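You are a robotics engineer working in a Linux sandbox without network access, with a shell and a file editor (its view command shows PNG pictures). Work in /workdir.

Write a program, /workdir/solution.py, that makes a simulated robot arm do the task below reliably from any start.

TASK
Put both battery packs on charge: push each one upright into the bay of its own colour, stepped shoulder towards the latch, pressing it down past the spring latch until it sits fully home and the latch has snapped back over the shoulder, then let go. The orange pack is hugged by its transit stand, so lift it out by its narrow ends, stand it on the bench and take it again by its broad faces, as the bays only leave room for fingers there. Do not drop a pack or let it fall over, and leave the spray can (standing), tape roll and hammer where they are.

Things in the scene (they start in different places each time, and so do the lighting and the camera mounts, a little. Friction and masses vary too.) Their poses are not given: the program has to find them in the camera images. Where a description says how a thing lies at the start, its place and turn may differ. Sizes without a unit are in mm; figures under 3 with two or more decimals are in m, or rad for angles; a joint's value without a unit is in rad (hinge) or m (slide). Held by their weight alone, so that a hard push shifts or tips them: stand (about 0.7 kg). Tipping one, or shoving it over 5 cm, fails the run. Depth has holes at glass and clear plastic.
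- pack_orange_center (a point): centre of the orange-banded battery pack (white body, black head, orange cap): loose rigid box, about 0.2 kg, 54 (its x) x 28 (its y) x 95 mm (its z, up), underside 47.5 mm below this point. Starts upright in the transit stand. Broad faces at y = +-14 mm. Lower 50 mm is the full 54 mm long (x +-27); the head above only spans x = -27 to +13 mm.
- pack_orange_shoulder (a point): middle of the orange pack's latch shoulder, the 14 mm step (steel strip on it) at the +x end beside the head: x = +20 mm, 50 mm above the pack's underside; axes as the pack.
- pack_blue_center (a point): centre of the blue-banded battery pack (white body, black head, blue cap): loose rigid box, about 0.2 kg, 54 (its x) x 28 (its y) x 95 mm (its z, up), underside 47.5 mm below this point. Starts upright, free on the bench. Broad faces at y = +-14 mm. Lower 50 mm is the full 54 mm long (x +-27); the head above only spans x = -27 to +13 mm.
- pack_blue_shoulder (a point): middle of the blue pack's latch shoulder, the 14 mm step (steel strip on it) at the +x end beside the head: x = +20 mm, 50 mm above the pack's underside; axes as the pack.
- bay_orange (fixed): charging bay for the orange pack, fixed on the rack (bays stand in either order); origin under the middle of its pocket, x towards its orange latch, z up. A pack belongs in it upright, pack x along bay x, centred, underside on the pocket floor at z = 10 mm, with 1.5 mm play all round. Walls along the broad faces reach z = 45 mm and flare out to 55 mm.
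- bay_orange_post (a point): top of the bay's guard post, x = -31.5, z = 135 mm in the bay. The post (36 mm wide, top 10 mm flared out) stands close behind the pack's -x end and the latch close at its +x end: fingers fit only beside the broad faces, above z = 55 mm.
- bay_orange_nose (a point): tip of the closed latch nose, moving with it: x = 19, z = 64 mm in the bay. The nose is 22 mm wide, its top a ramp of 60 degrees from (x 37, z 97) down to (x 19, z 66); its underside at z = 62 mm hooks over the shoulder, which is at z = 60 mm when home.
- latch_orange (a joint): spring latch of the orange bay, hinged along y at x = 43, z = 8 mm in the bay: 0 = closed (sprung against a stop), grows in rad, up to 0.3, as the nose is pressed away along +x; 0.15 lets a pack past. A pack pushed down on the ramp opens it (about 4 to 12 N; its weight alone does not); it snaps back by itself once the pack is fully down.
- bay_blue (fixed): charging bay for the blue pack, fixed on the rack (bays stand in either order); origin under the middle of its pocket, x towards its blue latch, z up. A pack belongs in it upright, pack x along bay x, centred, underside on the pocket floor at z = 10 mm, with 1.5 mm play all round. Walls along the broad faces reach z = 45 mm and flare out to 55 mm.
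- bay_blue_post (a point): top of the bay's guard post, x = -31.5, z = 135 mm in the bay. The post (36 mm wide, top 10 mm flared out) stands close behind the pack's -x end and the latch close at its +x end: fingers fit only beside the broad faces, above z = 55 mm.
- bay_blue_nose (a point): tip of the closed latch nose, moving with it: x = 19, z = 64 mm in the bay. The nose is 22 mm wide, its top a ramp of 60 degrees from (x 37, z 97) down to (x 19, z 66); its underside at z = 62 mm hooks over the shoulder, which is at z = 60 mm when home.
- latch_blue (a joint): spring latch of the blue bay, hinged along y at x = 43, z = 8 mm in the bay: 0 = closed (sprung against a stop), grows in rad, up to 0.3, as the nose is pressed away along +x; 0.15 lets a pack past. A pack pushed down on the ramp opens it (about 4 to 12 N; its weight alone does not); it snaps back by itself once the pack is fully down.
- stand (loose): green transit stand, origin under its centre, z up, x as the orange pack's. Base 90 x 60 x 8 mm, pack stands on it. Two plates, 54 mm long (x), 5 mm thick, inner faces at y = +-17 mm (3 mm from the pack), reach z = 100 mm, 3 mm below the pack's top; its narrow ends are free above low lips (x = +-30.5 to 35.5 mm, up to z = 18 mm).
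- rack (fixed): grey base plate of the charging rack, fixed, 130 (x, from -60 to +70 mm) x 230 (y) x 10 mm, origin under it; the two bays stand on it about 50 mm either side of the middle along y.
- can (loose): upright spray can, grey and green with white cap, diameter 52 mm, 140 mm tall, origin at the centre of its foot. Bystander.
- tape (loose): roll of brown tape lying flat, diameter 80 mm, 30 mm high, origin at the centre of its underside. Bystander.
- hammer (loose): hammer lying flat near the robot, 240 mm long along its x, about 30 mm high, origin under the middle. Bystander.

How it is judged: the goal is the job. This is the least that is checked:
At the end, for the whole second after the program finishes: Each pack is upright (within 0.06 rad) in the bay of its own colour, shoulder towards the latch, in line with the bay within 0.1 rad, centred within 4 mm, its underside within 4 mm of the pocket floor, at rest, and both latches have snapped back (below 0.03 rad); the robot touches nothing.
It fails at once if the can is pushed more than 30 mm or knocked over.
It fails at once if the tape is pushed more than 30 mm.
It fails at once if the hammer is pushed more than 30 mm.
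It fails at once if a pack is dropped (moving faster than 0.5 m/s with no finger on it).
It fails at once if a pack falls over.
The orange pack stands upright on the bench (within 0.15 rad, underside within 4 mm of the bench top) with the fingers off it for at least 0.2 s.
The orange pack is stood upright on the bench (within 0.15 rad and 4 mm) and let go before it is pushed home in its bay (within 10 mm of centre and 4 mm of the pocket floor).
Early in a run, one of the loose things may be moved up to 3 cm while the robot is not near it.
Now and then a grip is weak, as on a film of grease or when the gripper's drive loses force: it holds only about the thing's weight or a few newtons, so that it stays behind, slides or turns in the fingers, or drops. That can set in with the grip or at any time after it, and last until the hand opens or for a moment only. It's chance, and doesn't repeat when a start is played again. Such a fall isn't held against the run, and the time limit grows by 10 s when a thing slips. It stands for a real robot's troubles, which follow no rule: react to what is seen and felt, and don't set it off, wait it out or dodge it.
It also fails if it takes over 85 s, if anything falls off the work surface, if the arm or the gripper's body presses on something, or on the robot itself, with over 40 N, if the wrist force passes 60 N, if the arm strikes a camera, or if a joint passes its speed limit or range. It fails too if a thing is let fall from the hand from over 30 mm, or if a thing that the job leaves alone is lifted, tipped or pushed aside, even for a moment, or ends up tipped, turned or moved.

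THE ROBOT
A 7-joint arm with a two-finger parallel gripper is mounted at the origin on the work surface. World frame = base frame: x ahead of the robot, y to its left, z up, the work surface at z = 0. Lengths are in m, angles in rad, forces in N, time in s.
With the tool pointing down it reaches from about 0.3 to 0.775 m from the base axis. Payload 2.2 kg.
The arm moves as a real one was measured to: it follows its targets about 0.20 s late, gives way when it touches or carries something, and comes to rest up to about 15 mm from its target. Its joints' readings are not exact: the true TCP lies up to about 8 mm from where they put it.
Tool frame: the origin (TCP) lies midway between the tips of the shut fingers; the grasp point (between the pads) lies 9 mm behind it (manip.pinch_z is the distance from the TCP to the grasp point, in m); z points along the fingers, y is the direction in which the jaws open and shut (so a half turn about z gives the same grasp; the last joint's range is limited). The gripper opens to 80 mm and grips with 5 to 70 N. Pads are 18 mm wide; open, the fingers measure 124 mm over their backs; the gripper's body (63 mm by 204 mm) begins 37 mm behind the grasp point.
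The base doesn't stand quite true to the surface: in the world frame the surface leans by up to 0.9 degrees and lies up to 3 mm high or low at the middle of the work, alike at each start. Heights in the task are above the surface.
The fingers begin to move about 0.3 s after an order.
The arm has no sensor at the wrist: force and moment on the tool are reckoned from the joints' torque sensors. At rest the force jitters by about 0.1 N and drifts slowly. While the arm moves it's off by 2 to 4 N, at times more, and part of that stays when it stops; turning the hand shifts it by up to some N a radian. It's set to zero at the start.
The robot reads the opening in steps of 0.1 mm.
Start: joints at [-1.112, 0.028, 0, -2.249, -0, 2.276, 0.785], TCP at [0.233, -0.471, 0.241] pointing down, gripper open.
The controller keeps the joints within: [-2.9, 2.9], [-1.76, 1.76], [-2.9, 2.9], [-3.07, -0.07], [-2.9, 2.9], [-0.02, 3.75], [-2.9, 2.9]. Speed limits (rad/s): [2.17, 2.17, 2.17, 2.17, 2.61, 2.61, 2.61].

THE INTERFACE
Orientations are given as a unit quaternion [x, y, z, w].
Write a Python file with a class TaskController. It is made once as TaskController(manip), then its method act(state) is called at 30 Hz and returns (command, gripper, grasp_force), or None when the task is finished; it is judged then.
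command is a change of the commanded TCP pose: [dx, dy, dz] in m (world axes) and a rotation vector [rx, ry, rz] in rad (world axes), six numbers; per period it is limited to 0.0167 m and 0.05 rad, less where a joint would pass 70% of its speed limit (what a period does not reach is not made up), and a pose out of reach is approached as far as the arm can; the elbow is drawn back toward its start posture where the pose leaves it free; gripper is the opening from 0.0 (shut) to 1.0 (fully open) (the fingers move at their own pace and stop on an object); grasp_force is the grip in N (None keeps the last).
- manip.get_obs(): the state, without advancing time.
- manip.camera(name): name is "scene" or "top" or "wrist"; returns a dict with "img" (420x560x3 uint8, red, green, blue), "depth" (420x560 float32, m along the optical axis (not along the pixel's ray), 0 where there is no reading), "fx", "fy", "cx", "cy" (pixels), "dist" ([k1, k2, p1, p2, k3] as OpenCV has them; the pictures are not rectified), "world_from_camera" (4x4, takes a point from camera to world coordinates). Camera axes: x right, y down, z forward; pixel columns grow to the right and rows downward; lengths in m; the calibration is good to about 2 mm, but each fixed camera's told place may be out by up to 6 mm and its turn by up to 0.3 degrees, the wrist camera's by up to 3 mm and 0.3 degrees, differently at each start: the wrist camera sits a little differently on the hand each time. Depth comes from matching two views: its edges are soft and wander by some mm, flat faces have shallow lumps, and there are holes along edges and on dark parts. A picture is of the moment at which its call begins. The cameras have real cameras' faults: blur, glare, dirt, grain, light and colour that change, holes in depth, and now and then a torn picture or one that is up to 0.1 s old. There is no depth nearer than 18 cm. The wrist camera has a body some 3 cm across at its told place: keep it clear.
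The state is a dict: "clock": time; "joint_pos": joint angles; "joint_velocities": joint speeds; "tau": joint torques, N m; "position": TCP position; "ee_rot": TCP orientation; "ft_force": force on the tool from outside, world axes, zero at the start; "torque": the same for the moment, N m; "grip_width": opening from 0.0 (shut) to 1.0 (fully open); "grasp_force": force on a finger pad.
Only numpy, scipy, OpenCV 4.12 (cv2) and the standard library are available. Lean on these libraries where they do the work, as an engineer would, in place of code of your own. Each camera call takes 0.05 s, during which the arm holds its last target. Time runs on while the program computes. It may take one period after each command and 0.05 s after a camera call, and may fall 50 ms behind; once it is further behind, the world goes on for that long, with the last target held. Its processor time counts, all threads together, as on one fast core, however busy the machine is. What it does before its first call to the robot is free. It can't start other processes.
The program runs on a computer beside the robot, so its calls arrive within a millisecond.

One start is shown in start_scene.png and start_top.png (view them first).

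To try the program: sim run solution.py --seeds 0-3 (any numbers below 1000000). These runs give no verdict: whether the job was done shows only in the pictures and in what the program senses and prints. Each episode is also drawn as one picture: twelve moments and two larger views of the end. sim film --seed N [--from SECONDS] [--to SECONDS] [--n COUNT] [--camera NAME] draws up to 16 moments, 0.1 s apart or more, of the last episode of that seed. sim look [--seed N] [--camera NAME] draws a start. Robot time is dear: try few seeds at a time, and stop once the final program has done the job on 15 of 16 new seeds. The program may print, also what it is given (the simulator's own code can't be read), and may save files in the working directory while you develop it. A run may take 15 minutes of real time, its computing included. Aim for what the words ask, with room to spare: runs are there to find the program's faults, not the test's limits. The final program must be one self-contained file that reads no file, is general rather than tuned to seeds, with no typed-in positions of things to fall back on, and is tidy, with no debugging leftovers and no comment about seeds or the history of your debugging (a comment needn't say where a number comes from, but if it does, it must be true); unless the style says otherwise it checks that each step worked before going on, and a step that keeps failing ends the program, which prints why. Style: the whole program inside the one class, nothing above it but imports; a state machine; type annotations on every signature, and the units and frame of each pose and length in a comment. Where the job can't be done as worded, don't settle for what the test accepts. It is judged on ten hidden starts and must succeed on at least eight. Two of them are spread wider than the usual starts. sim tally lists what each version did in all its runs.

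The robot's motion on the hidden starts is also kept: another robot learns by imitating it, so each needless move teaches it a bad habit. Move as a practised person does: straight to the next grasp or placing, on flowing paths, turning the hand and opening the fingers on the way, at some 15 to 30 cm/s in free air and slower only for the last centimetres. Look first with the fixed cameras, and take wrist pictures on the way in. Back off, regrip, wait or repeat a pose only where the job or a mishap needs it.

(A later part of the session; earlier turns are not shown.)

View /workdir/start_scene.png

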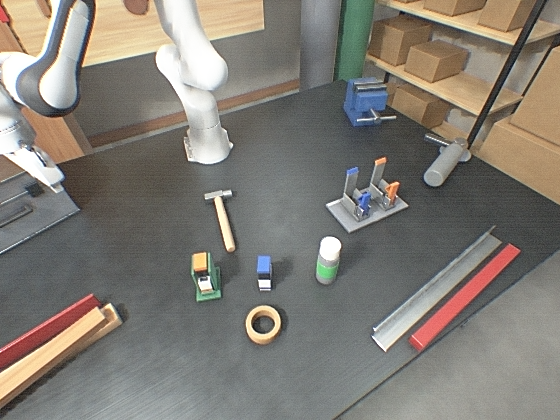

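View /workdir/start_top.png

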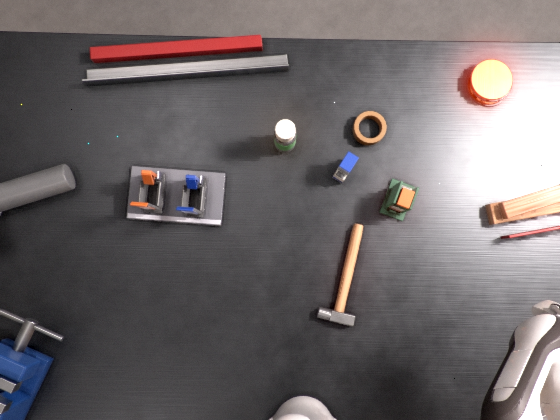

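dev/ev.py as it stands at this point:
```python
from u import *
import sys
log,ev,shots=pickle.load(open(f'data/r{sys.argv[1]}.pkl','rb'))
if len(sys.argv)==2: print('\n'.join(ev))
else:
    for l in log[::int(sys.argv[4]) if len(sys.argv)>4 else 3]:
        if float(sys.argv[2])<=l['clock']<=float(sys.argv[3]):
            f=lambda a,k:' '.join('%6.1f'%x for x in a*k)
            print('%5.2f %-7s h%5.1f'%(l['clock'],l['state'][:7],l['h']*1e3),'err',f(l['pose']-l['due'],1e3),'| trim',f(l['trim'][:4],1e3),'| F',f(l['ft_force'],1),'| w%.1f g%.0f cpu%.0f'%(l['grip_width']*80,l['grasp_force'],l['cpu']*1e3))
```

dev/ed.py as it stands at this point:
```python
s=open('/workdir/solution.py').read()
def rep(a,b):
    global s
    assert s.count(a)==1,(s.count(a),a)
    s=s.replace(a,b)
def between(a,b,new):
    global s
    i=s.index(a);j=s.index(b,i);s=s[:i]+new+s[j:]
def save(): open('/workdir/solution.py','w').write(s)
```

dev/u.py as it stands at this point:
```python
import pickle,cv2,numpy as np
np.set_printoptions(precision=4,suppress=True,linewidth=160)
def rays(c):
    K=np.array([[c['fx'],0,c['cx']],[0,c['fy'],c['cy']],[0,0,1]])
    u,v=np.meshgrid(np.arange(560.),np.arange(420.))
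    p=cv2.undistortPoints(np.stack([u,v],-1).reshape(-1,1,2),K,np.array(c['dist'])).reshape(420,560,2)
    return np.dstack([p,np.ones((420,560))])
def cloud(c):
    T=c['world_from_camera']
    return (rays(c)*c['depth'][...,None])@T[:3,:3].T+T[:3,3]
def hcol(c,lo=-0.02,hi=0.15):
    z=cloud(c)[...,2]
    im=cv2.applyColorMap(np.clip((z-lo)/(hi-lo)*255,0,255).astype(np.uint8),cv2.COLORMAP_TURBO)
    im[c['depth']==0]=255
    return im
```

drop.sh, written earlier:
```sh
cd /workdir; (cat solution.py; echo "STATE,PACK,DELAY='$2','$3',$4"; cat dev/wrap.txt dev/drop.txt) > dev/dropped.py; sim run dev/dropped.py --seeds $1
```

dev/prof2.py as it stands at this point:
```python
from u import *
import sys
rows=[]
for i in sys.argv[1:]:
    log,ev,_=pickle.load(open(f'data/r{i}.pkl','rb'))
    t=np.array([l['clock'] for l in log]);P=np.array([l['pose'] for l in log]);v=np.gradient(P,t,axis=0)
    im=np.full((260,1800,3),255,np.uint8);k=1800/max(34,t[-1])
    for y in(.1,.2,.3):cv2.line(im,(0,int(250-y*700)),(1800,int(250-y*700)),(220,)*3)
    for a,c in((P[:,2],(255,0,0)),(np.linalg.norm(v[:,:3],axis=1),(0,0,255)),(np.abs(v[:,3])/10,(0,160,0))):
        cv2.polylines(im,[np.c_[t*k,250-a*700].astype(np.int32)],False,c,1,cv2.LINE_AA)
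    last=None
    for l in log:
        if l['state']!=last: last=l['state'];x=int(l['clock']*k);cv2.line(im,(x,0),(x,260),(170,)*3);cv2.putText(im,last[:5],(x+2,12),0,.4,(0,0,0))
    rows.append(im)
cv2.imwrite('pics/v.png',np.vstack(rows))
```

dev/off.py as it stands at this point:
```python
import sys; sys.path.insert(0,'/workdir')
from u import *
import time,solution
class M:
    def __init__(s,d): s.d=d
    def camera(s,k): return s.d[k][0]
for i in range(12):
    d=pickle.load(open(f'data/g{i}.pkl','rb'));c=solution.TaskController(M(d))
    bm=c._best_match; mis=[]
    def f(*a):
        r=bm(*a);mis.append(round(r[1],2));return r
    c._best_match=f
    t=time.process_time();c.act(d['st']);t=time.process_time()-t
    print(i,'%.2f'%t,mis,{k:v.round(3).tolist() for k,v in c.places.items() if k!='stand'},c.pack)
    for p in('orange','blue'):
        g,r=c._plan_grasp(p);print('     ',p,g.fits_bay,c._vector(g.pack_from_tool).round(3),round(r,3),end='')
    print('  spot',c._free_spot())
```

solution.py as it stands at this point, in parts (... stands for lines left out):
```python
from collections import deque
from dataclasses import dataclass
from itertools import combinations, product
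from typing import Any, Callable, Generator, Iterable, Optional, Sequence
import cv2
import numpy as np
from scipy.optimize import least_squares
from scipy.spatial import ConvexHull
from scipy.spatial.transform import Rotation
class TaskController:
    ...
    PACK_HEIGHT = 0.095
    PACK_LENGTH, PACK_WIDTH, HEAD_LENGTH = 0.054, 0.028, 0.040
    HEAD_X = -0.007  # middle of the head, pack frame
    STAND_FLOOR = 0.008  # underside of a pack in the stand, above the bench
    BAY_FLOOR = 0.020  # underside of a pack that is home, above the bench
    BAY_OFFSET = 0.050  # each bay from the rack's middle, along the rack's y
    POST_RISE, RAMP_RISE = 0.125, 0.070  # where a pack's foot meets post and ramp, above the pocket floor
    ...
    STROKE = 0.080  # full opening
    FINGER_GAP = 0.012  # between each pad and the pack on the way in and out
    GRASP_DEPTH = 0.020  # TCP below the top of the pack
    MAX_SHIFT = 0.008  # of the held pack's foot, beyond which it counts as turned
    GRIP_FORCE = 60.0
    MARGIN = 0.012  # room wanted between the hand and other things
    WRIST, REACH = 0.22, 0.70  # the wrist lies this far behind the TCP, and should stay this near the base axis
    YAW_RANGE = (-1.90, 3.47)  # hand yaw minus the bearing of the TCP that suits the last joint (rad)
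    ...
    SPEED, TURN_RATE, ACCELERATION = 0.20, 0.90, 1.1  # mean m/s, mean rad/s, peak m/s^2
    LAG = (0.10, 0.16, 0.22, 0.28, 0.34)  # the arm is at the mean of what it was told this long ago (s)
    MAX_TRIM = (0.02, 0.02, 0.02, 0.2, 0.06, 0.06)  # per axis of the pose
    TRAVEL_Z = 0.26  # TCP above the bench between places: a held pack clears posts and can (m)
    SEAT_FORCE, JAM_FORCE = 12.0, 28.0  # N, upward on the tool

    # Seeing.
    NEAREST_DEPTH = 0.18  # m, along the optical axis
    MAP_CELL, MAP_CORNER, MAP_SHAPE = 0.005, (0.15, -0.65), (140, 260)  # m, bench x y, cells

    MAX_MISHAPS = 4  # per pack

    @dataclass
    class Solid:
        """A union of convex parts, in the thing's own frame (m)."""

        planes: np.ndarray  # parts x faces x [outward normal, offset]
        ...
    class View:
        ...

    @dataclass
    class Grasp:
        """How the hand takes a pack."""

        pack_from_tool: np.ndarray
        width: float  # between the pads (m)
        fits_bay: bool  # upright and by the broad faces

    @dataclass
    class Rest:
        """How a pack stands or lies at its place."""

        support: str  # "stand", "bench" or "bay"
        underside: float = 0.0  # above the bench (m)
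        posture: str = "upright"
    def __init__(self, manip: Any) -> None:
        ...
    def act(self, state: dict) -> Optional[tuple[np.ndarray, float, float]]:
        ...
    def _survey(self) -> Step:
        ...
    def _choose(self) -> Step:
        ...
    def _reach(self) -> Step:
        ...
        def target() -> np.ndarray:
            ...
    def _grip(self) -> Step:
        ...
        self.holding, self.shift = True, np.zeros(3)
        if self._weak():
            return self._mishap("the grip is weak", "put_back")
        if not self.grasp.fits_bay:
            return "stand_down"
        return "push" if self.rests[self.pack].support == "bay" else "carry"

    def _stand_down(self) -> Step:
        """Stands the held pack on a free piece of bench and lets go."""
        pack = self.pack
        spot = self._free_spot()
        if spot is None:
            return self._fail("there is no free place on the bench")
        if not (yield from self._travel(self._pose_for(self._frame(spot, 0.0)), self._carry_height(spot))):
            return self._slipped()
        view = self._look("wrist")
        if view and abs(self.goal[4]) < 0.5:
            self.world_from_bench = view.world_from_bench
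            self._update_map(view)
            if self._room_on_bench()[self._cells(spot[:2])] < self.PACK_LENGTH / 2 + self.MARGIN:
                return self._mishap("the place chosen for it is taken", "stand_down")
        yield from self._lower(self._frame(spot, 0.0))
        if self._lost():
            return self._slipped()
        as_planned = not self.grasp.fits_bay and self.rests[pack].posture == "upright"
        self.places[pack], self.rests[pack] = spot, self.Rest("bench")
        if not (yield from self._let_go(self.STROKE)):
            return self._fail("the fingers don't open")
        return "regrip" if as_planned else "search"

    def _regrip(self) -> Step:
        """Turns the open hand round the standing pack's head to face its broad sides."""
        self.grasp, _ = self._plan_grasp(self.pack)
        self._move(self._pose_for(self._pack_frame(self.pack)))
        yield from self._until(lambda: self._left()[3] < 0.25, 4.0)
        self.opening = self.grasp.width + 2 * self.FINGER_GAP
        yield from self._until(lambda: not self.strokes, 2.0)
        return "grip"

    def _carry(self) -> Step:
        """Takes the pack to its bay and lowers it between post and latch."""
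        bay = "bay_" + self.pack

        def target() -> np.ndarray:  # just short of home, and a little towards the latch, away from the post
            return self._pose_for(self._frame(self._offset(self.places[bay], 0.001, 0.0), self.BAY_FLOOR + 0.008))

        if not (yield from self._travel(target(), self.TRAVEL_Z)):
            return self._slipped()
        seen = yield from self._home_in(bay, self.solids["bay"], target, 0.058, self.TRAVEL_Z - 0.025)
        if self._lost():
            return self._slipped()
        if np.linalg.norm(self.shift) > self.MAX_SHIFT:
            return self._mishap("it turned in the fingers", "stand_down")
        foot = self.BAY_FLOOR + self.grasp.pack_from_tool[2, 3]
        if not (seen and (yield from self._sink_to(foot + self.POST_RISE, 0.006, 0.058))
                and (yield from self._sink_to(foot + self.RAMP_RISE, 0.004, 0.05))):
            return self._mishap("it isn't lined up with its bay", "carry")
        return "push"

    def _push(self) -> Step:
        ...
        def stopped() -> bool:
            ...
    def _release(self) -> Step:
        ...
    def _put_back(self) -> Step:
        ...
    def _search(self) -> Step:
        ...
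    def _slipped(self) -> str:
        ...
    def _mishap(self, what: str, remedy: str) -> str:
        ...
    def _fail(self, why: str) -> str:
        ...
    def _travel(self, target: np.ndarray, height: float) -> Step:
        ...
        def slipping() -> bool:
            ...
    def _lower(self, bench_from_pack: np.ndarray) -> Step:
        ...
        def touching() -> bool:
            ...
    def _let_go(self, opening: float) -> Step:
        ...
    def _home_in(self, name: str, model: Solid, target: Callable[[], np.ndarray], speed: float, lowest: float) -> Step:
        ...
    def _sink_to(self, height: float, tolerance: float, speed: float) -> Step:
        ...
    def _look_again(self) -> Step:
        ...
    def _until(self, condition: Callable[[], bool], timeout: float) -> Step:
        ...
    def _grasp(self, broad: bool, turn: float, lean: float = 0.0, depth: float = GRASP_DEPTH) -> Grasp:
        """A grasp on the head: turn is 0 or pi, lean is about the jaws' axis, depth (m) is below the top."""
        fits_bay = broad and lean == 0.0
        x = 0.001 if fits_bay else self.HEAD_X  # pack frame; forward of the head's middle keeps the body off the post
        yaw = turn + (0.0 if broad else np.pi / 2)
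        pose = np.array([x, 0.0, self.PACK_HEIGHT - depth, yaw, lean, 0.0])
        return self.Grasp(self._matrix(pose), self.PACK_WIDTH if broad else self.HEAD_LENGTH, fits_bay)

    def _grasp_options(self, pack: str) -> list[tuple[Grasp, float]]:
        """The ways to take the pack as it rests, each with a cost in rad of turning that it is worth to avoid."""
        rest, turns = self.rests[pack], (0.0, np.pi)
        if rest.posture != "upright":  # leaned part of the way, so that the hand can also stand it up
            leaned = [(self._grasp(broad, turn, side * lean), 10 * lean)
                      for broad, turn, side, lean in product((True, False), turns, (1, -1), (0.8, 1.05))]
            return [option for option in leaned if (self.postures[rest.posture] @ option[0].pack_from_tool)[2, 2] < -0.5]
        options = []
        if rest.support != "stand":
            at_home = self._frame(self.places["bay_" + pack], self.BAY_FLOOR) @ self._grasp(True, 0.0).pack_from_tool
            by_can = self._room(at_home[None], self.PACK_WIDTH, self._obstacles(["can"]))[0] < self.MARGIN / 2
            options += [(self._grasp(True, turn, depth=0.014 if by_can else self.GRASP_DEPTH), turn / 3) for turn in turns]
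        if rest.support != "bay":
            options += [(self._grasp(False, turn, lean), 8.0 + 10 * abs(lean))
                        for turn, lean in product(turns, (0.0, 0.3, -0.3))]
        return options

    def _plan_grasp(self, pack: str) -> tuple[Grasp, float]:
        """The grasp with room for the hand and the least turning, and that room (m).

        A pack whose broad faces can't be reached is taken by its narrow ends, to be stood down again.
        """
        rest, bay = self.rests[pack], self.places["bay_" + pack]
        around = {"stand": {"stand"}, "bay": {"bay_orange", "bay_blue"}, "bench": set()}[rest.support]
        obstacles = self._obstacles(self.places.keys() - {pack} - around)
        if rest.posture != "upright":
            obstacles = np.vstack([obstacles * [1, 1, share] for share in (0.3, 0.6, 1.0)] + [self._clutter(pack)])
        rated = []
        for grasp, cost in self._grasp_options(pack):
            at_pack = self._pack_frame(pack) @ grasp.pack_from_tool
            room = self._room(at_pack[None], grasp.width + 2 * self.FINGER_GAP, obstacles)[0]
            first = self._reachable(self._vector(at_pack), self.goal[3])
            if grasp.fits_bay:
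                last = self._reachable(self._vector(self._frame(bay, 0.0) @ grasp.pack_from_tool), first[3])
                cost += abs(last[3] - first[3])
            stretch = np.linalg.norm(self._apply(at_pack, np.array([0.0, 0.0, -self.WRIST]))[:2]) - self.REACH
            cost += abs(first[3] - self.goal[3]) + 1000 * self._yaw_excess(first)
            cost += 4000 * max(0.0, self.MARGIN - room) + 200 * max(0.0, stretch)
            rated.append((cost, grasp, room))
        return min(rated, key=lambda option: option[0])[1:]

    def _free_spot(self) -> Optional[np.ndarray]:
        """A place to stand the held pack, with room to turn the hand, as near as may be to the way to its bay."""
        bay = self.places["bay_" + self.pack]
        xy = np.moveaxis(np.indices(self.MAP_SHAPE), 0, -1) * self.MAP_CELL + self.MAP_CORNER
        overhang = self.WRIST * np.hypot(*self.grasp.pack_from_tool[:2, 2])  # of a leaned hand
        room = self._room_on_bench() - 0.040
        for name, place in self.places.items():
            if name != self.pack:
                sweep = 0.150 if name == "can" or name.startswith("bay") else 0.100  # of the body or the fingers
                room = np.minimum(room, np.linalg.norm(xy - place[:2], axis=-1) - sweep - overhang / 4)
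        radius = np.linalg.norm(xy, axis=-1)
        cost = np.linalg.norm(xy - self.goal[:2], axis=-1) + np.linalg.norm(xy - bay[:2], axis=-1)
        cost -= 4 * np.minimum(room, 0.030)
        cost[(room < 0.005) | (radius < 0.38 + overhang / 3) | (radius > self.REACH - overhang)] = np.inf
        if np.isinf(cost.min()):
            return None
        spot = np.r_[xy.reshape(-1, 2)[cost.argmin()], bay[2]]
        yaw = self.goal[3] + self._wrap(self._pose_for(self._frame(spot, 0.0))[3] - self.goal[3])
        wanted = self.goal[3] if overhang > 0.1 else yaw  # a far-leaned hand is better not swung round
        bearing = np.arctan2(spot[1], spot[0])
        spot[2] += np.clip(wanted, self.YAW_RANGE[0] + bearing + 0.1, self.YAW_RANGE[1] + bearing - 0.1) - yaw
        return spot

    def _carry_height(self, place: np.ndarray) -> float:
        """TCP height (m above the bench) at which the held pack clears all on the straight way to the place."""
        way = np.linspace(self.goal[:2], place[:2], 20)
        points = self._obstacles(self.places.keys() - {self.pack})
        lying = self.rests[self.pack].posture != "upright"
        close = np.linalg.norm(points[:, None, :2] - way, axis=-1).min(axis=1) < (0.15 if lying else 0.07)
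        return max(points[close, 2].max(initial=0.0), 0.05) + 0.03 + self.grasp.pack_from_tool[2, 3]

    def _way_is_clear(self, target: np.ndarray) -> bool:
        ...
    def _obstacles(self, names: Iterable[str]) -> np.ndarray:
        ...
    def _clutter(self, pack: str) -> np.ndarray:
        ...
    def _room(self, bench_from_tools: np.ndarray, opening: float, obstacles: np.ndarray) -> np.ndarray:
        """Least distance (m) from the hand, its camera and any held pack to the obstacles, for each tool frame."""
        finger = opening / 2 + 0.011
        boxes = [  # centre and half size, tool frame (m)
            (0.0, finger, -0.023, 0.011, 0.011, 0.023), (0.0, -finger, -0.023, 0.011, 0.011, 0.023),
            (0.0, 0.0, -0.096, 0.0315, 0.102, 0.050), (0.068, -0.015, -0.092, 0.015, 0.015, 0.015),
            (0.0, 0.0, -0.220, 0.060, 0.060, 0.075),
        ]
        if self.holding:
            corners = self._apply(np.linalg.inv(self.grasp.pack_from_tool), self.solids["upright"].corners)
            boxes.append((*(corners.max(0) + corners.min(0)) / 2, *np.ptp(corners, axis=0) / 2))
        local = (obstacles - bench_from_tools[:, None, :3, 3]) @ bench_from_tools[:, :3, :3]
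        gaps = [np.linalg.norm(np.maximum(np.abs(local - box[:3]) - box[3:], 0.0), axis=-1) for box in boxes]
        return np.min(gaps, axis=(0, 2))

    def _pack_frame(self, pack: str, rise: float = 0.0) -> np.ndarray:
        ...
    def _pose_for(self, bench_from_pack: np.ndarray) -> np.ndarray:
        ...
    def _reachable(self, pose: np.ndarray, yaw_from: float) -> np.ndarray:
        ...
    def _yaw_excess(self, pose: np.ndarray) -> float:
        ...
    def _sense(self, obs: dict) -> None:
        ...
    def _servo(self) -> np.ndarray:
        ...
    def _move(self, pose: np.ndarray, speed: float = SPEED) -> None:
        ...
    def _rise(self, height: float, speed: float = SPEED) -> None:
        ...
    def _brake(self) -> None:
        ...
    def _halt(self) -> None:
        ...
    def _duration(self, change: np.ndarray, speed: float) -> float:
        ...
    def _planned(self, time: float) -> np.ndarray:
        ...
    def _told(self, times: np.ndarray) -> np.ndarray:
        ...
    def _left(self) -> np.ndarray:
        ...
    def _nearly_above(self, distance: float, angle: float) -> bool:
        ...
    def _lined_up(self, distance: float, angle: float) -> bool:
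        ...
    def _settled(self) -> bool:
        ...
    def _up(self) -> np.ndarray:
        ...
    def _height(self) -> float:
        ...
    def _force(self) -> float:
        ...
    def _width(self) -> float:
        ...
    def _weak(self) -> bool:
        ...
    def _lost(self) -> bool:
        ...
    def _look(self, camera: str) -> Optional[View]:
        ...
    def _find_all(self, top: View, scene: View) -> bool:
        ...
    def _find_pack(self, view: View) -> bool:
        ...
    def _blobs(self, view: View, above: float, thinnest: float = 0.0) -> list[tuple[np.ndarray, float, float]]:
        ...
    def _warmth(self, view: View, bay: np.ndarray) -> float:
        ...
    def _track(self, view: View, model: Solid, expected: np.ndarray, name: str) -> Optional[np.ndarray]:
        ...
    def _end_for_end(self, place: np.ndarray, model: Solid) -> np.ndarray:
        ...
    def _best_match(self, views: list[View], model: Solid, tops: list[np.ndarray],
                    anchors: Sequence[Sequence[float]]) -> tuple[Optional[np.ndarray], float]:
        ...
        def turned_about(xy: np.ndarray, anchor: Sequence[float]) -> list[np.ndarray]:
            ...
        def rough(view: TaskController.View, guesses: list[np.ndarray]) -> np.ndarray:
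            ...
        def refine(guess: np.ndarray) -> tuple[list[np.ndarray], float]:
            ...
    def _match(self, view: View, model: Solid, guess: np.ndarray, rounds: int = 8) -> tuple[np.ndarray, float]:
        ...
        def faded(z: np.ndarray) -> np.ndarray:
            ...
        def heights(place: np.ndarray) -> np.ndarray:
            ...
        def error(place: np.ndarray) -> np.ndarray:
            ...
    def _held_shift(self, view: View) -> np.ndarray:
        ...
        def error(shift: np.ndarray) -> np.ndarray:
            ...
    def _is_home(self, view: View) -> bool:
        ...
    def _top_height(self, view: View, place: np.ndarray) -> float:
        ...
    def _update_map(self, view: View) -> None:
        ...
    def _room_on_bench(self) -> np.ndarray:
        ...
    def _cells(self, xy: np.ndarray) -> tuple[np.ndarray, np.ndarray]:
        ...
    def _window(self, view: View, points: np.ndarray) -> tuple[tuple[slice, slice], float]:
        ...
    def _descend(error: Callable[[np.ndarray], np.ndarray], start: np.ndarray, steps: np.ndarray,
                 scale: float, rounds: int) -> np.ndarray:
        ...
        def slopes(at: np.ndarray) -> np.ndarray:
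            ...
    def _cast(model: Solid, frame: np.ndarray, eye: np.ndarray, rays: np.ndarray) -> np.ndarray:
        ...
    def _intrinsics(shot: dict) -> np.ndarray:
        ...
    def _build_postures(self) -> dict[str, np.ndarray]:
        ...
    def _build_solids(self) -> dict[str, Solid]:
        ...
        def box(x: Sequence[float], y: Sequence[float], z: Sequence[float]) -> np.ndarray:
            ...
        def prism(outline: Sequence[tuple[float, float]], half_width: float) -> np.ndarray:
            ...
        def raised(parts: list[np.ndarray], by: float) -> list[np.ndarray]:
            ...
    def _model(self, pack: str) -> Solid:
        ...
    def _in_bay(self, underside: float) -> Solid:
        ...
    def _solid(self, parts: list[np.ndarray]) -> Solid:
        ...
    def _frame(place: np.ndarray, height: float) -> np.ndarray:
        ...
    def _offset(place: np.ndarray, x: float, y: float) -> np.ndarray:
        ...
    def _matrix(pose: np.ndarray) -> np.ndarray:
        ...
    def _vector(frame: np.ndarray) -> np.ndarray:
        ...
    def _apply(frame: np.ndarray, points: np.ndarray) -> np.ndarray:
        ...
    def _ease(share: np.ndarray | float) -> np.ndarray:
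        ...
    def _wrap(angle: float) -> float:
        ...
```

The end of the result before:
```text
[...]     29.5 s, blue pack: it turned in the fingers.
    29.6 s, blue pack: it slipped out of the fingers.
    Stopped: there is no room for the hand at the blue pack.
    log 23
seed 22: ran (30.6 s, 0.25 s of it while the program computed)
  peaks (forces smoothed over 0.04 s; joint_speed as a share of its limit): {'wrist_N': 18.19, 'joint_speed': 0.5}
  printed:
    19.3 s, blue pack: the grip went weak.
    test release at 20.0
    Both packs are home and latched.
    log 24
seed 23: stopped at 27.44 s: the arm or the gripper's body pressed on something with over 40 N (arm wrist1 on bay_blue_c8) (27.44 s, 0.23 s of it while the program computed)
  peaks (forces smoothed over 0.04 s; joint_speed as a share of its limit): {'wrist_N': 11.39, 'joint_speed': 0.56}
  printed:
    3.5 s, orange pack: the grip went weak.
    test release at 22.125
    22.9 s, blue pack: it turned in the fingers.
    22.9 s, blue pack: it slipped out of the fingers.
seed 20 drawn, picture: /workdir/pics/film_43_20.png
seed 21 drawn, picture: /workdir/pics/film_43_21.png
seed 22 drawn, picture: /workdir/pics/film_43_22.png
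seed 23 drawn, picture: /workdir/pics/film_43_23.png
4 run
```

```bash
cd /workdir; for i in 22 23; do python3 dev/ev.py $i | tail -8; done; python3 dev/ev.py 23 | cut -c1-80 | grep -- '->' ; sim film --seed 23 --from 22 --to 27.5 --n 12
```

View /workdir/pics/film_43_23.png

View /workdir/pics/film_43_20.png

View /workdir/pics/film_43_21.png

```text
18.31 reach #15 track blue [ 0.666  -0.1481  0.2677] 0.0805 lvl 0.0102 h 0.2361
18.46 reach #16 track blue [ 0.6652 -0.1488  0.2696] 0.0714 lvl 0.0099 h 0.2334
18.61 reach #17 track blue [ 0.6652 -0.1488  0.2696] 0.0612 lvl 0.0096 h 0.2272
18.76 reach #18 track blue [ 0.664  -0.1486  0.279 ] 0.0638 lvl 0.0094 h 0.2135
19.77 grip -> blue True [0.075 0.    0.   ]
20.38 carry -> blue True [0.075 0.    0.   ]
22.07 search #19 find wrist True TaskController.Rest(support='bench', underside=0.0, posture='on_left') [0.5871 0.0955 1.8337]
22.07 failed -> blue False [ 0.075  -1.5708  0.8   ]
29.34 carry      shift [-36.5047  13.4963   0.    ]
29.49 carry #25 track bay_blue [ 0.5571  0.2632 -0.2326] 0.0533 lvl 0.0067 h 0.2565
29.49 carry      shift [-35.6449   6.2188   0.    ]
29.49 stand_down spot [ 0.38    0.295  -0.2326]
29.49 stand_down -> blue True [0.075  3.1416 0.    ]
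29.61 search -> blue True [0.075  3.1416 0.    ]
30.24 search #26 find wrist True TaskController.Rest(support='bench', underside=0.0, posture='on_right') [ 0.5657  0.1177 -0.8148]
30.24 failed -> blue False [0.075  1.5708 0.8   ]
0.00 choose -> orange False [ 0.075  -1.5708  0.    ]
0.41 reach -> orange False [ 0.075  -1.5708  0.    ]
3.39 grip -> orange False [ 0.075  -1.5708  0.    ]
4.01 stand_down -> orange False [ 0.075  -1.5708  0.    ]
7.72 regrip -> orange True [0.075 0.    0.   ]
9.49 grip -> orange True [0.075 0.    0.   ]
10.22 carry -> orange True [0.075 0.    0.   ]
13.62 push -> orange True [0.075 0.    0.   ]
15.72 release -> orange True [0.075 0.    0.   ]
16.98 choose -> blue False [ 0.075  -1.5708  0.    ]
17.06 reach -> blue False [ 0.075  -1.5708  0.    ]
20.04 grip -> blue False [ 0.075  -1.5708  0.    ]
20.66 stand_down -> blue False [ 0.075  -1.5708  0.    ]
25.38 regrip -> blue True [0.075  3.1416 0.    ]
27.14 grip -> blue True [0.075  3.1416 0.    ]
27.88 carry -> blue True [0.075  3.1416 0.    ]
29.49 stand_down -> blue True [0.075  3.1416 0.    ]
29.61 search -> blue True [0.075  3.1416 0.    ]
30.24 failed -> blue False [0.075  1.5708 0.8   ]
picture: /workdir/pics/part_2_23.png
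```

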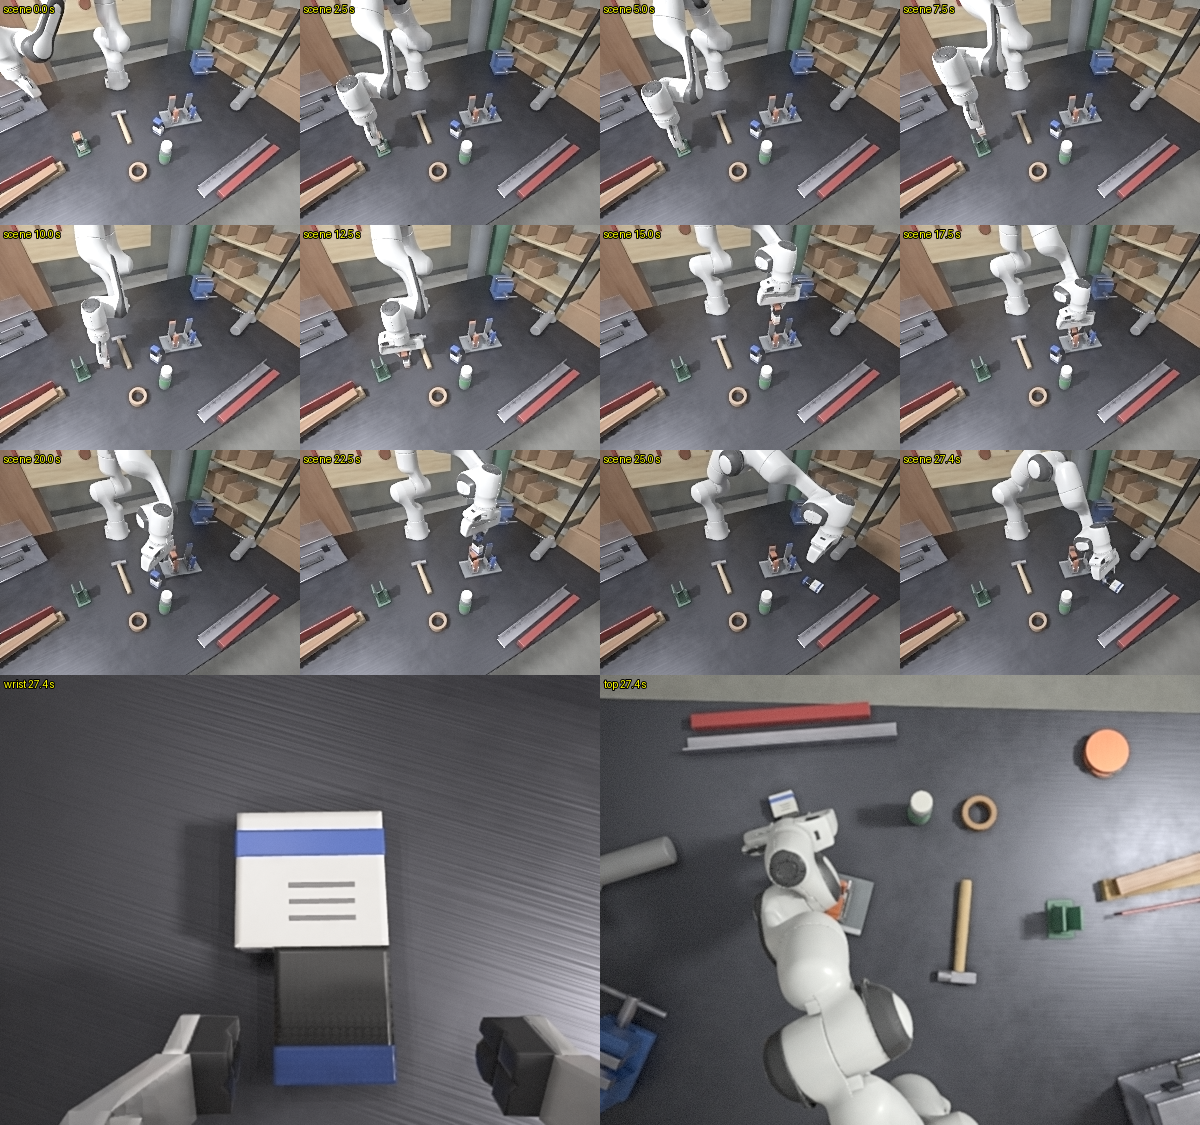

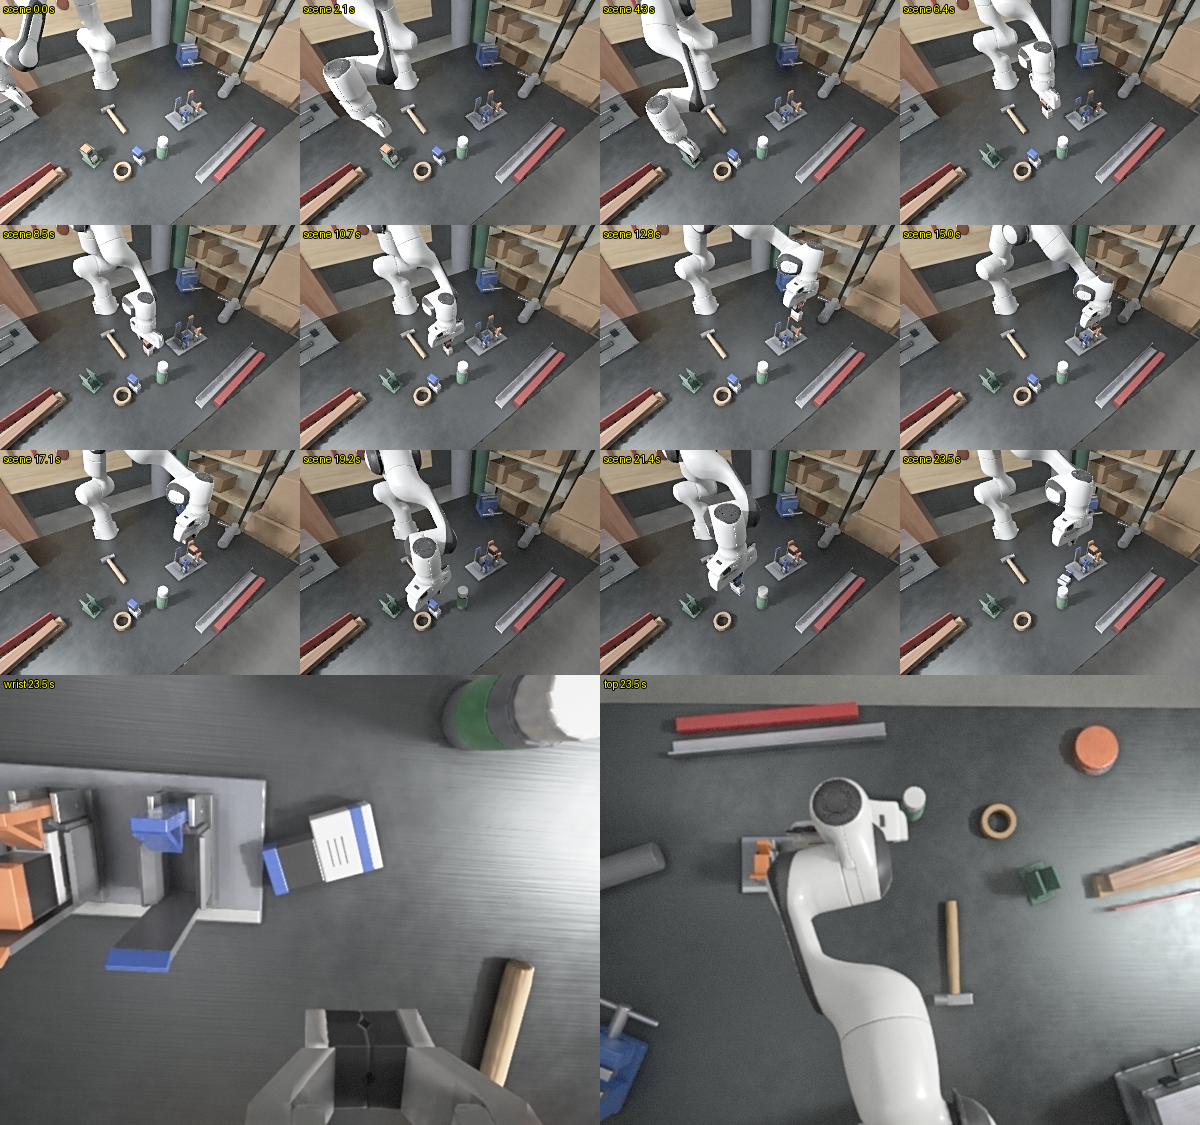

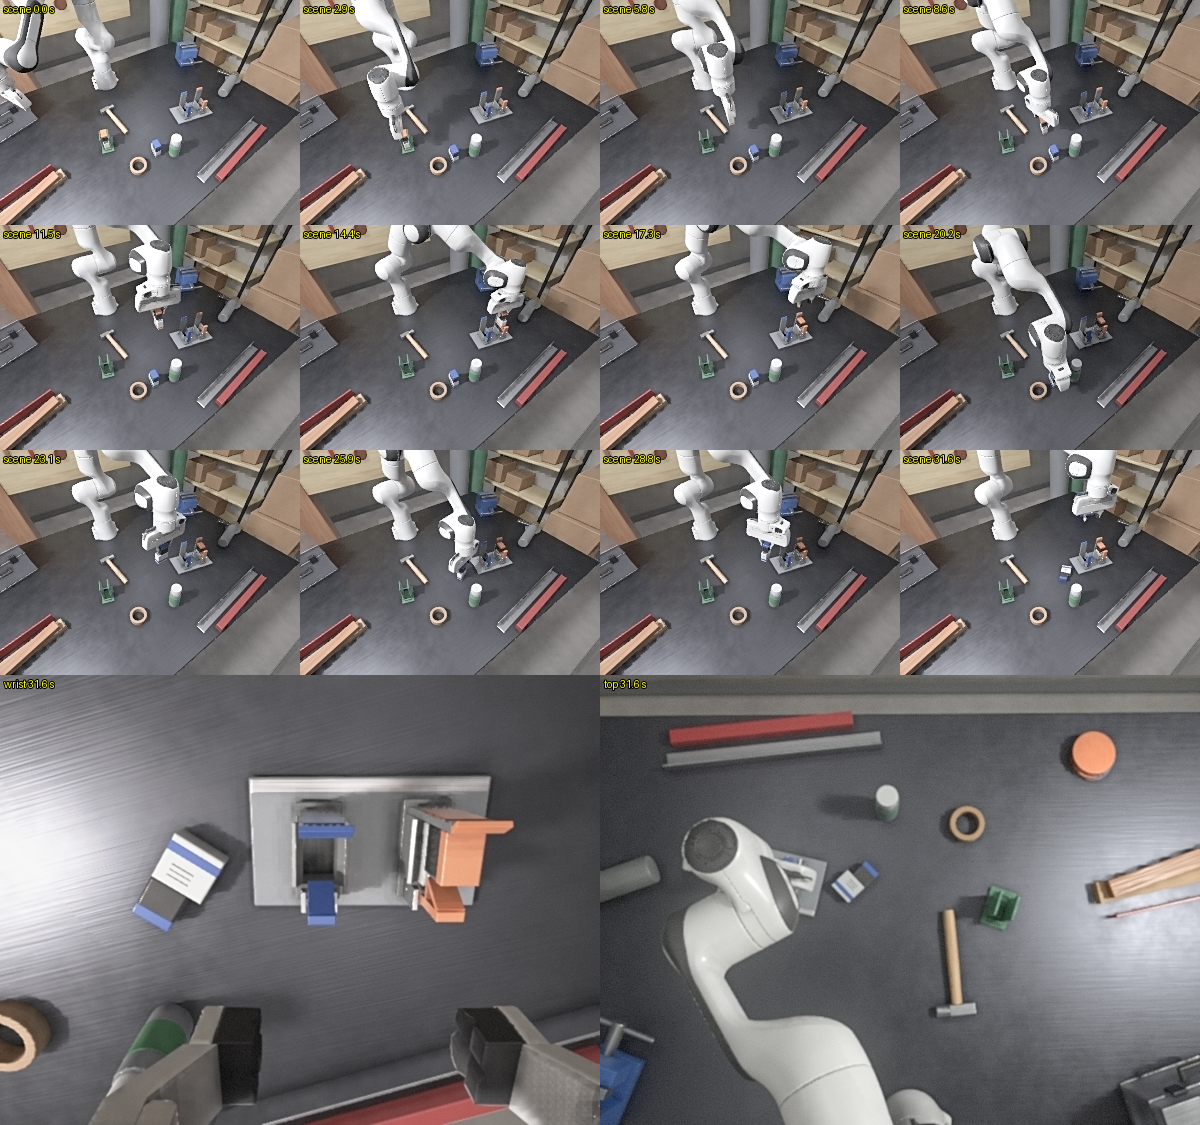

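```bash
cd /workdir; cat > dev/e6.py <<'E'
from ed import *
rep('''        fits_bay: bool  # upright and by the broad faces
''','''        fits_bay: bool  # upright and by the broad faces
        stands_it: bool = True  # the hand can hold the pack upright on the bench with it
''')
between('''        if rest.posture != "upright":  # leaned''','''        options = []
        if rest.support''','''        if rest.posture != "upright":
            # A hand leaned half way can stand it up; where that has no room, an upright one moves it into the open.
            options = [(self._grasp(broad, turn, side * lean), 10 * lean)
                       for broad, turn, side, lean in product((True, False), turns, (1, -1), (np.pi / 4, np.pi / 2))]
            options += [(self._grasp(broad, turn, side * np.pi / 2, 0.065), 18.0)
                        for broad, turn, side in product((True, False), turns, (1, -1))]
            return [(grasp, cost) for grasp, cost in options
                    if (self.postures[rest.posture] @ grasp.pack_from_tool)[2, 2] < -0.5]
''')
between('''        """A grasp on the head: turn''','''    def _grasp_options''','''        """A grasp by the broad or narrow sides: turn is 0 or pi, lean is about the jaws' axis, depth (m) is below the top."""
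        fits_bay, on_head = broad and lean == 0.0, depth < 0.045
        x = self.HEAD_X if on_head and not fits_bay else 0.001  # pack frame; this keeps the hand's body off the post
        pose = np.array([x, 0.0, self.PACK_HEIGHT - depth, turn + (0.0 if broad else np.pi / 2), lean, 0.0])
        width = self.PACK_WIDTH if broad else self.HEAD_LENGTH if on_head else self.PACK_LENGTH
        return self.Grasp(self._matrix(pose), width, fits_bay, abs(lean) < 1.0)

''')
rep("            (0.0, 0.0, -0.220, 0.060, 0.060, 0.075),\n","            (0.0, 0.0, -0.175, 0.055, 0.055, 0.030), (0.0, 0.0, -0.300, 0.130, 0.130, 0.100),\n")
rep("# centre and half size, tool frame (m)","# fingers, body, camera, flange and wrist: centre and half size, tool frame (m)")
rep("from the hand, its camera and any held pack","from the hand and any held pack")
between('''    def _stand_down(''','''    def _regrip(''','''    def _stand_down(self) -> Step:
        """Stands the held pack on a free piece of bench, or lays it there if the grasp can't, and lets go."""
        pack = self.pack
        rest = self.Rest("bench") if self.grasp.stands_it else self.rests[pack]
        spot = self._free_spot(rest.posture)
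        if spot is None:
            return self._fail("there is no free place on the bench")
        bench_from_pack = self._frame(spot, 0.0) @ self.postures[rest.posture]
        if not (yield from self._travel(self._pose_for(bench_from_pack), self._carry_height(spot))):
            return self._slipped()
        view = self._look("wrist")
        if view and abs(self.goal[4]) < 0.5:
            self.world_from_bench = view.world_from_bench
            self._update_map(view)
            if self._room_on_bench()[self._cells(spot[:2])] < self.PACK_LENGTH / 2 + self.MARGIN:
                return self._mishap("the place chosen for it is taken", "stand_down")
        yield from self._lower(bench_from_pack)
        if self._lost():
            return self._slipped()
        as_planned = not self.grasp.fits_bay and self.rests[pack].posture == "upright"
        self.places[pack], self.rests[pack] = spot, rest
        if not (yield from self._let_go(self.STROKE)):
            return self._fail("the fingers don't open")
        if not self.grasp.stands_it:
            return self._mishap("it had to be moved before it could be stood up", "search")
        return "regrip" if as_planned else "search"

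''')
between('''    def _free_spot(''','''    def _carry_height(''','''    def _free_spot(self, posture: str) -> Optional[np.ndarray]:
        """A place to set the held pack down in that posture, with room for the hand, near the way to its bay."""
        bay = self.places["bay_" + self.pack]
        leaned = self.rests[self.pack].posture != "upright"  # the hand will be, there
        extra, nearest, farthest = (0.06, 0.45, 0.54) if leaned else (0.0, 0.38, self.REACH)  # m
        xy = np.moveaxis(np.indices(self.MAP_SHAPE), 0, -1) * self.MAP_CELL + self.MAP_CORNER
        room = self._room_on_bench() - 0.040 - (extra if posture != "upright" else 0.0)
        for name, place in self.places.items():
            if name != self.pack:
                sweep = 0.150 if name == "can" or name.startswith("bay") else 0.100  # of the body or the fingers (m)
                room = np.minimum(room, np.linalg.norm(xy - place[:2], axis=-1) - sweep - extra)
        radius = np.linalg.norm(xy, axis=-1)
        cost = np.linalg.norm(xy - self.goal[:2], axis=-1) + np.linalg.norm(xy - bay[:2], axis=-1)
        cost -= 4 * np.minimum(room, 0.030)
        cost[(room < 0.005) | (radius < nearest) | (radius > farthest)] = np.inf
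        if np.isinf(cost.min()):
            return None
        spot = np.r_[xy.reshape(-1, 2)[cost.argmin()], bay[2]]
        bearing = np.arctan2(spot[1], spot[0])
        if posture != "upright":
            return np.r_[spot[:2], bearing + np.pi]  # head towards the robot
        # Facing as in its bay, as far as the last joint allows; a leaned hand only keeps its turn to the arm.
        yaw = self.goal[3] + self._wrap(self._pose_for(self._frame(spot, 0.0))[3] - self.goal[3])
        wanted = self.goal[3] + bearing - np.arctan2(self.goal[1], self.goal[0]) if leaned else yaw
        spot[2] += np.clip(wanted, self.YAW_RANGE[0] + bearing + 0.1, self.YAW_RANGE[1] + bearing - 0.1) - yaw
        return spot

''')
rep("max(points[close, 2].max(initial=0.0), 0.05) + 0.03 + self.grasp.pack_from_tool[2, 3]","max(points[close, 2].max(initial=0.0), 0.05) + 0.03 + self.PACK_HEIGHT - self.GRASP_DEPTH")
rep("MAX_MISHAPS = 4","MAX_MISHAPS = 5")
rep('''        if self._lost():
            return self._slipped()
        if np.linalg.norm(self.shift) > self.MAX_SHIFT:''','''        if self._lost():
            return self._slipped()
        if np.linalg.norm(self.shift) > self.MAX_SHIFT:''')
save()
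E
python3 dev/e6.py; sed -i 's/def _free_spot(s):/def _free_spot(s,p):/; s/super()._free_spot()/super()._free_spot(p)/' dev/wrap.txt;  sed -i 's/_free_spot()/_free_spot("upright")/' dev/off.py
cat > dev/dips.py <<'E'
from u import *
import sys
for i in sys.argv[1:]:
    log,ev,_=pickle.load(open(f'data/r{i}.pkl','rb'))
    d=[(round(l['clock'],2),l['state'],round(l['grasp_force'])) for l in log if l['open']==0 and l['state']!='grip' and l['grasp_force']<50]
    if d: print(i,d[0],d[-1],len(d))
E
python3 dev/dips.py $(seq 0 24); rm data/s[0-9]*_*; bash dev/drop.sh 20,21,23 carry blue 0.9
```

```text
0 (12.14, 'carry', 19) (12.51, 'failed', 0) 12
3 (20.07, 'carry', 34) (20.11, 'carry', 18) 2
8 (13.23, 'carry', 26) (13.27, 'carry', 17) 2
9 (20.49, 'carry', 45) (20.79, 'carry', 0) 10
11 (14.3, 'push', 34) (14.33, 'push', 18) 2
13 (20.06, 'put_back', 25) (20.16, 'put_back', 13) 4
21 (6.67, 'stand_down', 22) (11.17, 'put_back', 11) 4
22 (21.64, 'carry', 0) (22.04, 'carry', 0) 13
23 (29.12, 'carry', 5) (29.57, 'stand_down', 0) 10
24 (19.27, 'put_back', 19) (19.57, 'put_back', 9) 10
seed 20: ran (63.51 s, 0.26 s of it while the program computed)
  peaks (forces smoothed over 0.04 s; joint_speed as a share of its limit): {'wrist_N': 14.28, 'joint_speed': 0.71}
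  printed:
    /workdir/dev/dropped.py:1238: UserWarning: Gimbal lock detected. Setting third angle to zero since it is not possible to uniquely determine all angles.
      r=super().act(st)
    test release at 21.3083
    22.1 s, blue pack: it slipped out of the fingers.
    31.2 s, blue pack: it had to be moved before it could be stood up.
    37.6 s, blue pack: the arm doesn't line up with it.
    45.7 s, blue pack: the arm doesn't line up with it.
    53.9 s, blue pack: the arm doesn't line up with it.
    62.2 s, blue pack: the arm doesn't line up with it.
    Stopped: the blue pack keeps going wrong; last, the arm doesn't line up with it.
    log 27
seed 21: ran (57.58 s, 0.37 s of it while the program computed)
  peaks (forces smoothed over 0.04 s; joint_speed as a share of its limit): {'wrist_N': 13.81, 'joint_speed': 0.69}
  printed:
    /workdir/dev/dropped.py:1238: UserWarning: Gimbal lock detected. Setting third angle to zero since it is not possible to uniquely determine all angles.
      r=super().act(st)
    test release at 28.5417
    29.2 s, blue pack: it turned in the fingers.
    29.3 s, blue pack: it slipped out of the fingers.
    34.3 s, blue pack: the grip went weak.
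    41.4 s, blue pack: it had to be moved before it could be stood up.
    48.0 s, blue pack: the arm doesn't line up with it.
    56.2 s, blue pack: the arm doesn't line up with it.
    Stopped: the blue pack keeps going wrong; last, the arm doesn't line up with it.
    log 25
seed 23: ran (56.85 s, 0.23 s of it while the program computed)
  peaks (forces smoothed over 0.04 s; joint_speed as a share of its limit): {'wrist_N': 11.86, 'joint_speed': 0.71}
  printed:
    /workdir/dev/dropped.py:1238: UserWarning: Gimbal lock detected. Setting third angle to zero since it is not possible to uniquely determine all angles.
      r=super().act(st)
    test release at 19.2833
    20.0 s, blue pack: it turned in the fingers.
    20.1 s, blue pack: it slipped out of the fingers.
    30.5 s, blue pack: it had to be moved before it could be stood up.
    39.9 s, blue pack: the arm doesn't line up with it.
    47.0 s, blue pack: the arm doesn't line up with it.
    55.5 s, blue pack: the arm doesn't line up with it.
    Stopped: the blue pack keeps going wrong; last, the arm doesn't line up with it.
    log 26
seed 20 drawn, picture: /workdir/pics/film_46_20.png
seed 21 drawn, picture: /workdir/pics/film_46_21.png
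seed 23 drawn, picture: /workdir/pics/film_46_23.png
3 run
```

```bash
cd /workdir; wc -l solution.py; python3 dev/ev.py 27 | sed -n '/^22.0/,/^38/p'; python3 - <<'E'
import sys; sys.path.insert(0,'dev')
from u import *
log,ev,_=pickle.load(open('data/r27.pkl','rb'))
for l in log[::8]:
    if 32<l['clock']<38: print('%.1f'%l['clock'],l['goal'].round(3),(l['pose']-l['goal']).round(3),l['trim'].round(3),l['joint_pos'].round(2))
E
```

```text
1193 solution.py
22.07 search #19 find wrist True TaskController.Rest(support='bench', underside=0.0, posture='on_left') [0.5871 0.0955 1.8337]
22.07 choose -> blue False [ 0.075  -1.5708  1.5708]
22.16 reach -> blue False [ 0.075  -1.5708  1.5708]
23.26 reach #20 track blue [0.588  0.1065 1.9362] 0.2551 lvl 0.0081 h 0.2293
23.41 reach #21 track blue [0.5882 0.1066 1.9346] 0.2466 lvl 0.008 h 0.225
23.56 reach #22 track blue [0.5882 0.1064 1.9343] 0.229 lvl 0.0081 h 0.2223
23.71 reach #23 track blue [0.5882 0.1064 1.9343] 0.242 lvl 0.0081 h 0.2132
25.26 grip -> blue False [ 0.075  -1.5708  1.5708]
25.44 grip #24 track can [ 0.6919 -0.0144 -2.6047] 0.1663 lvl 0.0079 h 0.0163
25.94 stand_down spot [0.33   0.365  3.9773]
25.94 stand_down -> blue False [ 0.075  -1.5708  1.5708]
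31.16 search -> blue False [ 0.075  -1.5708  1.5708]
32.26 search #26 find wrist True TaskController.Rest(support='bench', underside=0.0, posture='on_left') [ 0.3357  0.3651 -2.3379]
32.26 choose -> blue False [ 0.075  -1.5708  0.7854]
32.34 reach #27 track blue [ 0.3356  0.3652 -2.3279] 0.2334 lvl 0.0073 h 0.2263
32.34 reach -> blue False [ 0.075  -1.5708  0.7854]
32.49 reach #28 track blue [ 0.3358  0.3649 -2.3432] 0.2433 lvl 0.0075 h 0.2358
32.64 reach #29 track blue [ 0.3358  0.365  -2.3415] 0.2498 lvl 0.0075 h 0.2317
37.59 search -> blue False [ 0.075  -1.5708  0.7854]
38.99 search #30 find wrist True TaskController.Rest(support='bench', underside=0.0, posture='on_left') [ 0.3374  0.364  -2.3277]
32.2 [ 0.316  0.342  0.237  0.839 -0.017 -0.013] [ 0.001 -0.001 -0.024 -0.006 -0.004 -0.007] [-0.008 -0.003  0.005  0.01  -0.009  0.012] [ 0.78 -0.1   0.04 -2.49 -0.02  2.41  0.8 ]
32.6 [ 0.319  0.34   0.201  0.807 -0.    -0.   ] [-0.009 -0.003  0.038  0.028 -0.021 -0.012] [-0.003  0.002  0.001  0.011  0.002  0.017] [ 0.79 -0.17  0.04 -2.49 -0.01  2.34  0.79]
33.0 [ 0.321  0.34   0.091  0.807 -0.795 -0.01 ] [-0.005 -0.002  0.115  0.009  0.795  0.011] [0.001 0.003 0.    0.007 0.004 0.017] [ 0.79 -0.08  0.03 -2.49  0.    2.41  0.78]
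33.2 [ 0.321  0.34   0.091  0.807 -0.795 -0.01 ] [0.005 0.007 0.099 0.004 0.705 0.014] [-0.001 -0.     0.001  0.003  0.004  0.014] [ 0.79 -0.05  0.03 -2.53  0.01  2.57  0.78]
33.5 [ 0.321  0.34   0.091  0.807 -0.795 -0.01 ] [ 0.003  0.005  0.068 -0.004  0.487  0.021] [-0.005 -0.005  0.001  0.005  0.005  0.007] [ 0.79 -0.01  0.03 -2.69  0.04  2.99  0.77]
33.8 [ 0.322  0.34   0.021  0.807 -0.795 -0.01 ] [-0.005  0.001  0.114  0.     0.291  0.018] [-0.002 -0.006 -0.     0.005 -0.    -0.005] [ 0.67  0.1   0.17 -2.81  0.11  3.41  0.71]
34.0 [ 0.322  0.34   0.021  0.807 -0.795 -0.01 ] [ 0.001 -0.008  0.09   0.004  0.174 -0.004] [-0.003 -0.002 -0.004  0.006 -0.033 -0.006] [ 0.76  0.26  0.05 -2.83  0.05  3.71  0.74]
34.3 [ 0.322  0.34   0.021  0.807 -0.795 -0.01 ] [ 0.005  0.007  0.092  0.011  0.144 -0.008] [-0.006 -0.003 -0.01  -0.002 -0.06   0.001] [ 0.9   0.29 -0.06 -2.79  0.03  3.73  0.79]
34.6 [ 0.322  0.34   0.042  0.807 -0.795 -0.01 ] [ 0.008  0.013  0.066  0.007  0.148 -0.006] [-0.01  -0.012 -0.018 -0.007 -0.06   0.004] [ 0.91  0.32 -0.07 -2.77  0.03  3.73  0.8 ]
34.8 [ 0.322  0.34   0.042  0.807 -0.795 -0.01 ] [ 0.008  0.01   0.052  0.006  0.171 -0.008] [-0.015 -0.018 -0.02  -0.011 -0.06   0.009] [ 0.91  0.35 -0.07 -2.76  0.02  3.73  0.8 ]
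35.1 [ 0.322  0.34   0.042  0.807 -0.795 -0.01 ] [ 0.009  0.008  0.05   0.003  0.175 -0.007] [-0.02  -0.02  -0.02  -0.013 -0.06   0.015] [ 0.89  0.36 -0.07 -2.76  0.02  3.73  0.8 ]
35.4 [ 0.322  0.34   0.042  0.807 -0.795 -0.01 ] [ 0.007  0.01   0.05   0.002  0.175 -0.001] [-0.02  -0.02  -0.02  -0.014 -0.06   0.016] [ 0.88  0.36 -0.05 -2.76  0.02  3.73  0.8 ]
35.6 [ 0.322  0.34   0.042  0.807 -0.795 -0.01 ] [ 0.007  0.01   0.05   0.002  0.175 -0.001] [-0.02  -0.02  -0.02  -0.015 -0.06   0.016] [ 0.88  0.36 -0.05 -2.76  0.02  3.73  0.8 ]
35.9 [ 0.322  0.34   0.042  0.807 -0.795 -0.01 ] [ 0.007  0.01   0.05   0.002  0.175 -0.001] [-0.02  -0.02  -0.02  -0.017 -0.06   0.016] [ 0.88  0.36 -0.05 -2.76  0.02  3.73  0.8 ]
36.2 [ 0.322  0.34   0.042  0.807 -0.795 -0.01 ] [ 0.007  0.01   0.05   0.002  0.175 -0.001] [-0.02  -0.02  -0.02  -0.018 -0.06   0.017] [ 0.88  0.36 -0.05 -2.76  0.02  3.73  0.8 ]
36.4 [ 0.322  0.34   0.042  0.807 -0.795 -0.01 ] [ 0.007  0.01   0.05   0.002  0.175 -0.001] [-0.02  -0.02  -0.02  -0.019 -0.06   0.017] [ 0.88  0.36 -0.05 -2.76  0.02  3.73  0.8 ]
36.7 [ 0.322  0.34   0.042  0.807 -0.795 -0.01 ] [ 0.007  0.01   0.05   0.002  0.175 -0.001] [-0.02  -0.02  -0.02  -0.02  -0.06   0.017] [ 0.88  0.36 -0.05 -2.76  0.02  3.73  0.8 ]
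37.0 [ 0.322  0.34   0.042  0.807 -0.795 -0.01 ] [ 0.007  0.01   0.05   0.001  0.175 -0.   ] [-0.02  -0.02  -0.02  -0.021 -0.06   0.017] [ 0.88  0.36 -0.05 -2.76  0.02  3.73  0.8 ]
37.2 [ 0.322  0.34   0.042  0.807 -0.795 -0.01 ] [0.007 0.01  0.05  0.001 0.175 0.   ] [-0.02  -0.02  -0.02  -0.021 -0.06   0.017] [ 0.88  0.36 -0.05 -2.76  0.02  3.73  0.8 ]
37.5 [ 0.322  0.34   0.042  0.807 -0.795 -0.01 ] [0.007 0.01  0.05  0.    0.175 0.   ] [-0.02  -0.02  -0.02  -0.022 -0.06   0.017] [ 0.88  0.36 -0.05 -2.76  0.02  3.73  0.8 ]
37.8 [ 0.319  0.34   0.237  0.807 -0.795 -0.01 ] [ 0.01   0.01  -0.146  0.     0.175  0.   ] [-0.02  -0.02  -0.02  -0.022 -0.06   0.017] [ 0.88  0.36 -0.05 -2.76  0.02  3.73  0.8 ]
```

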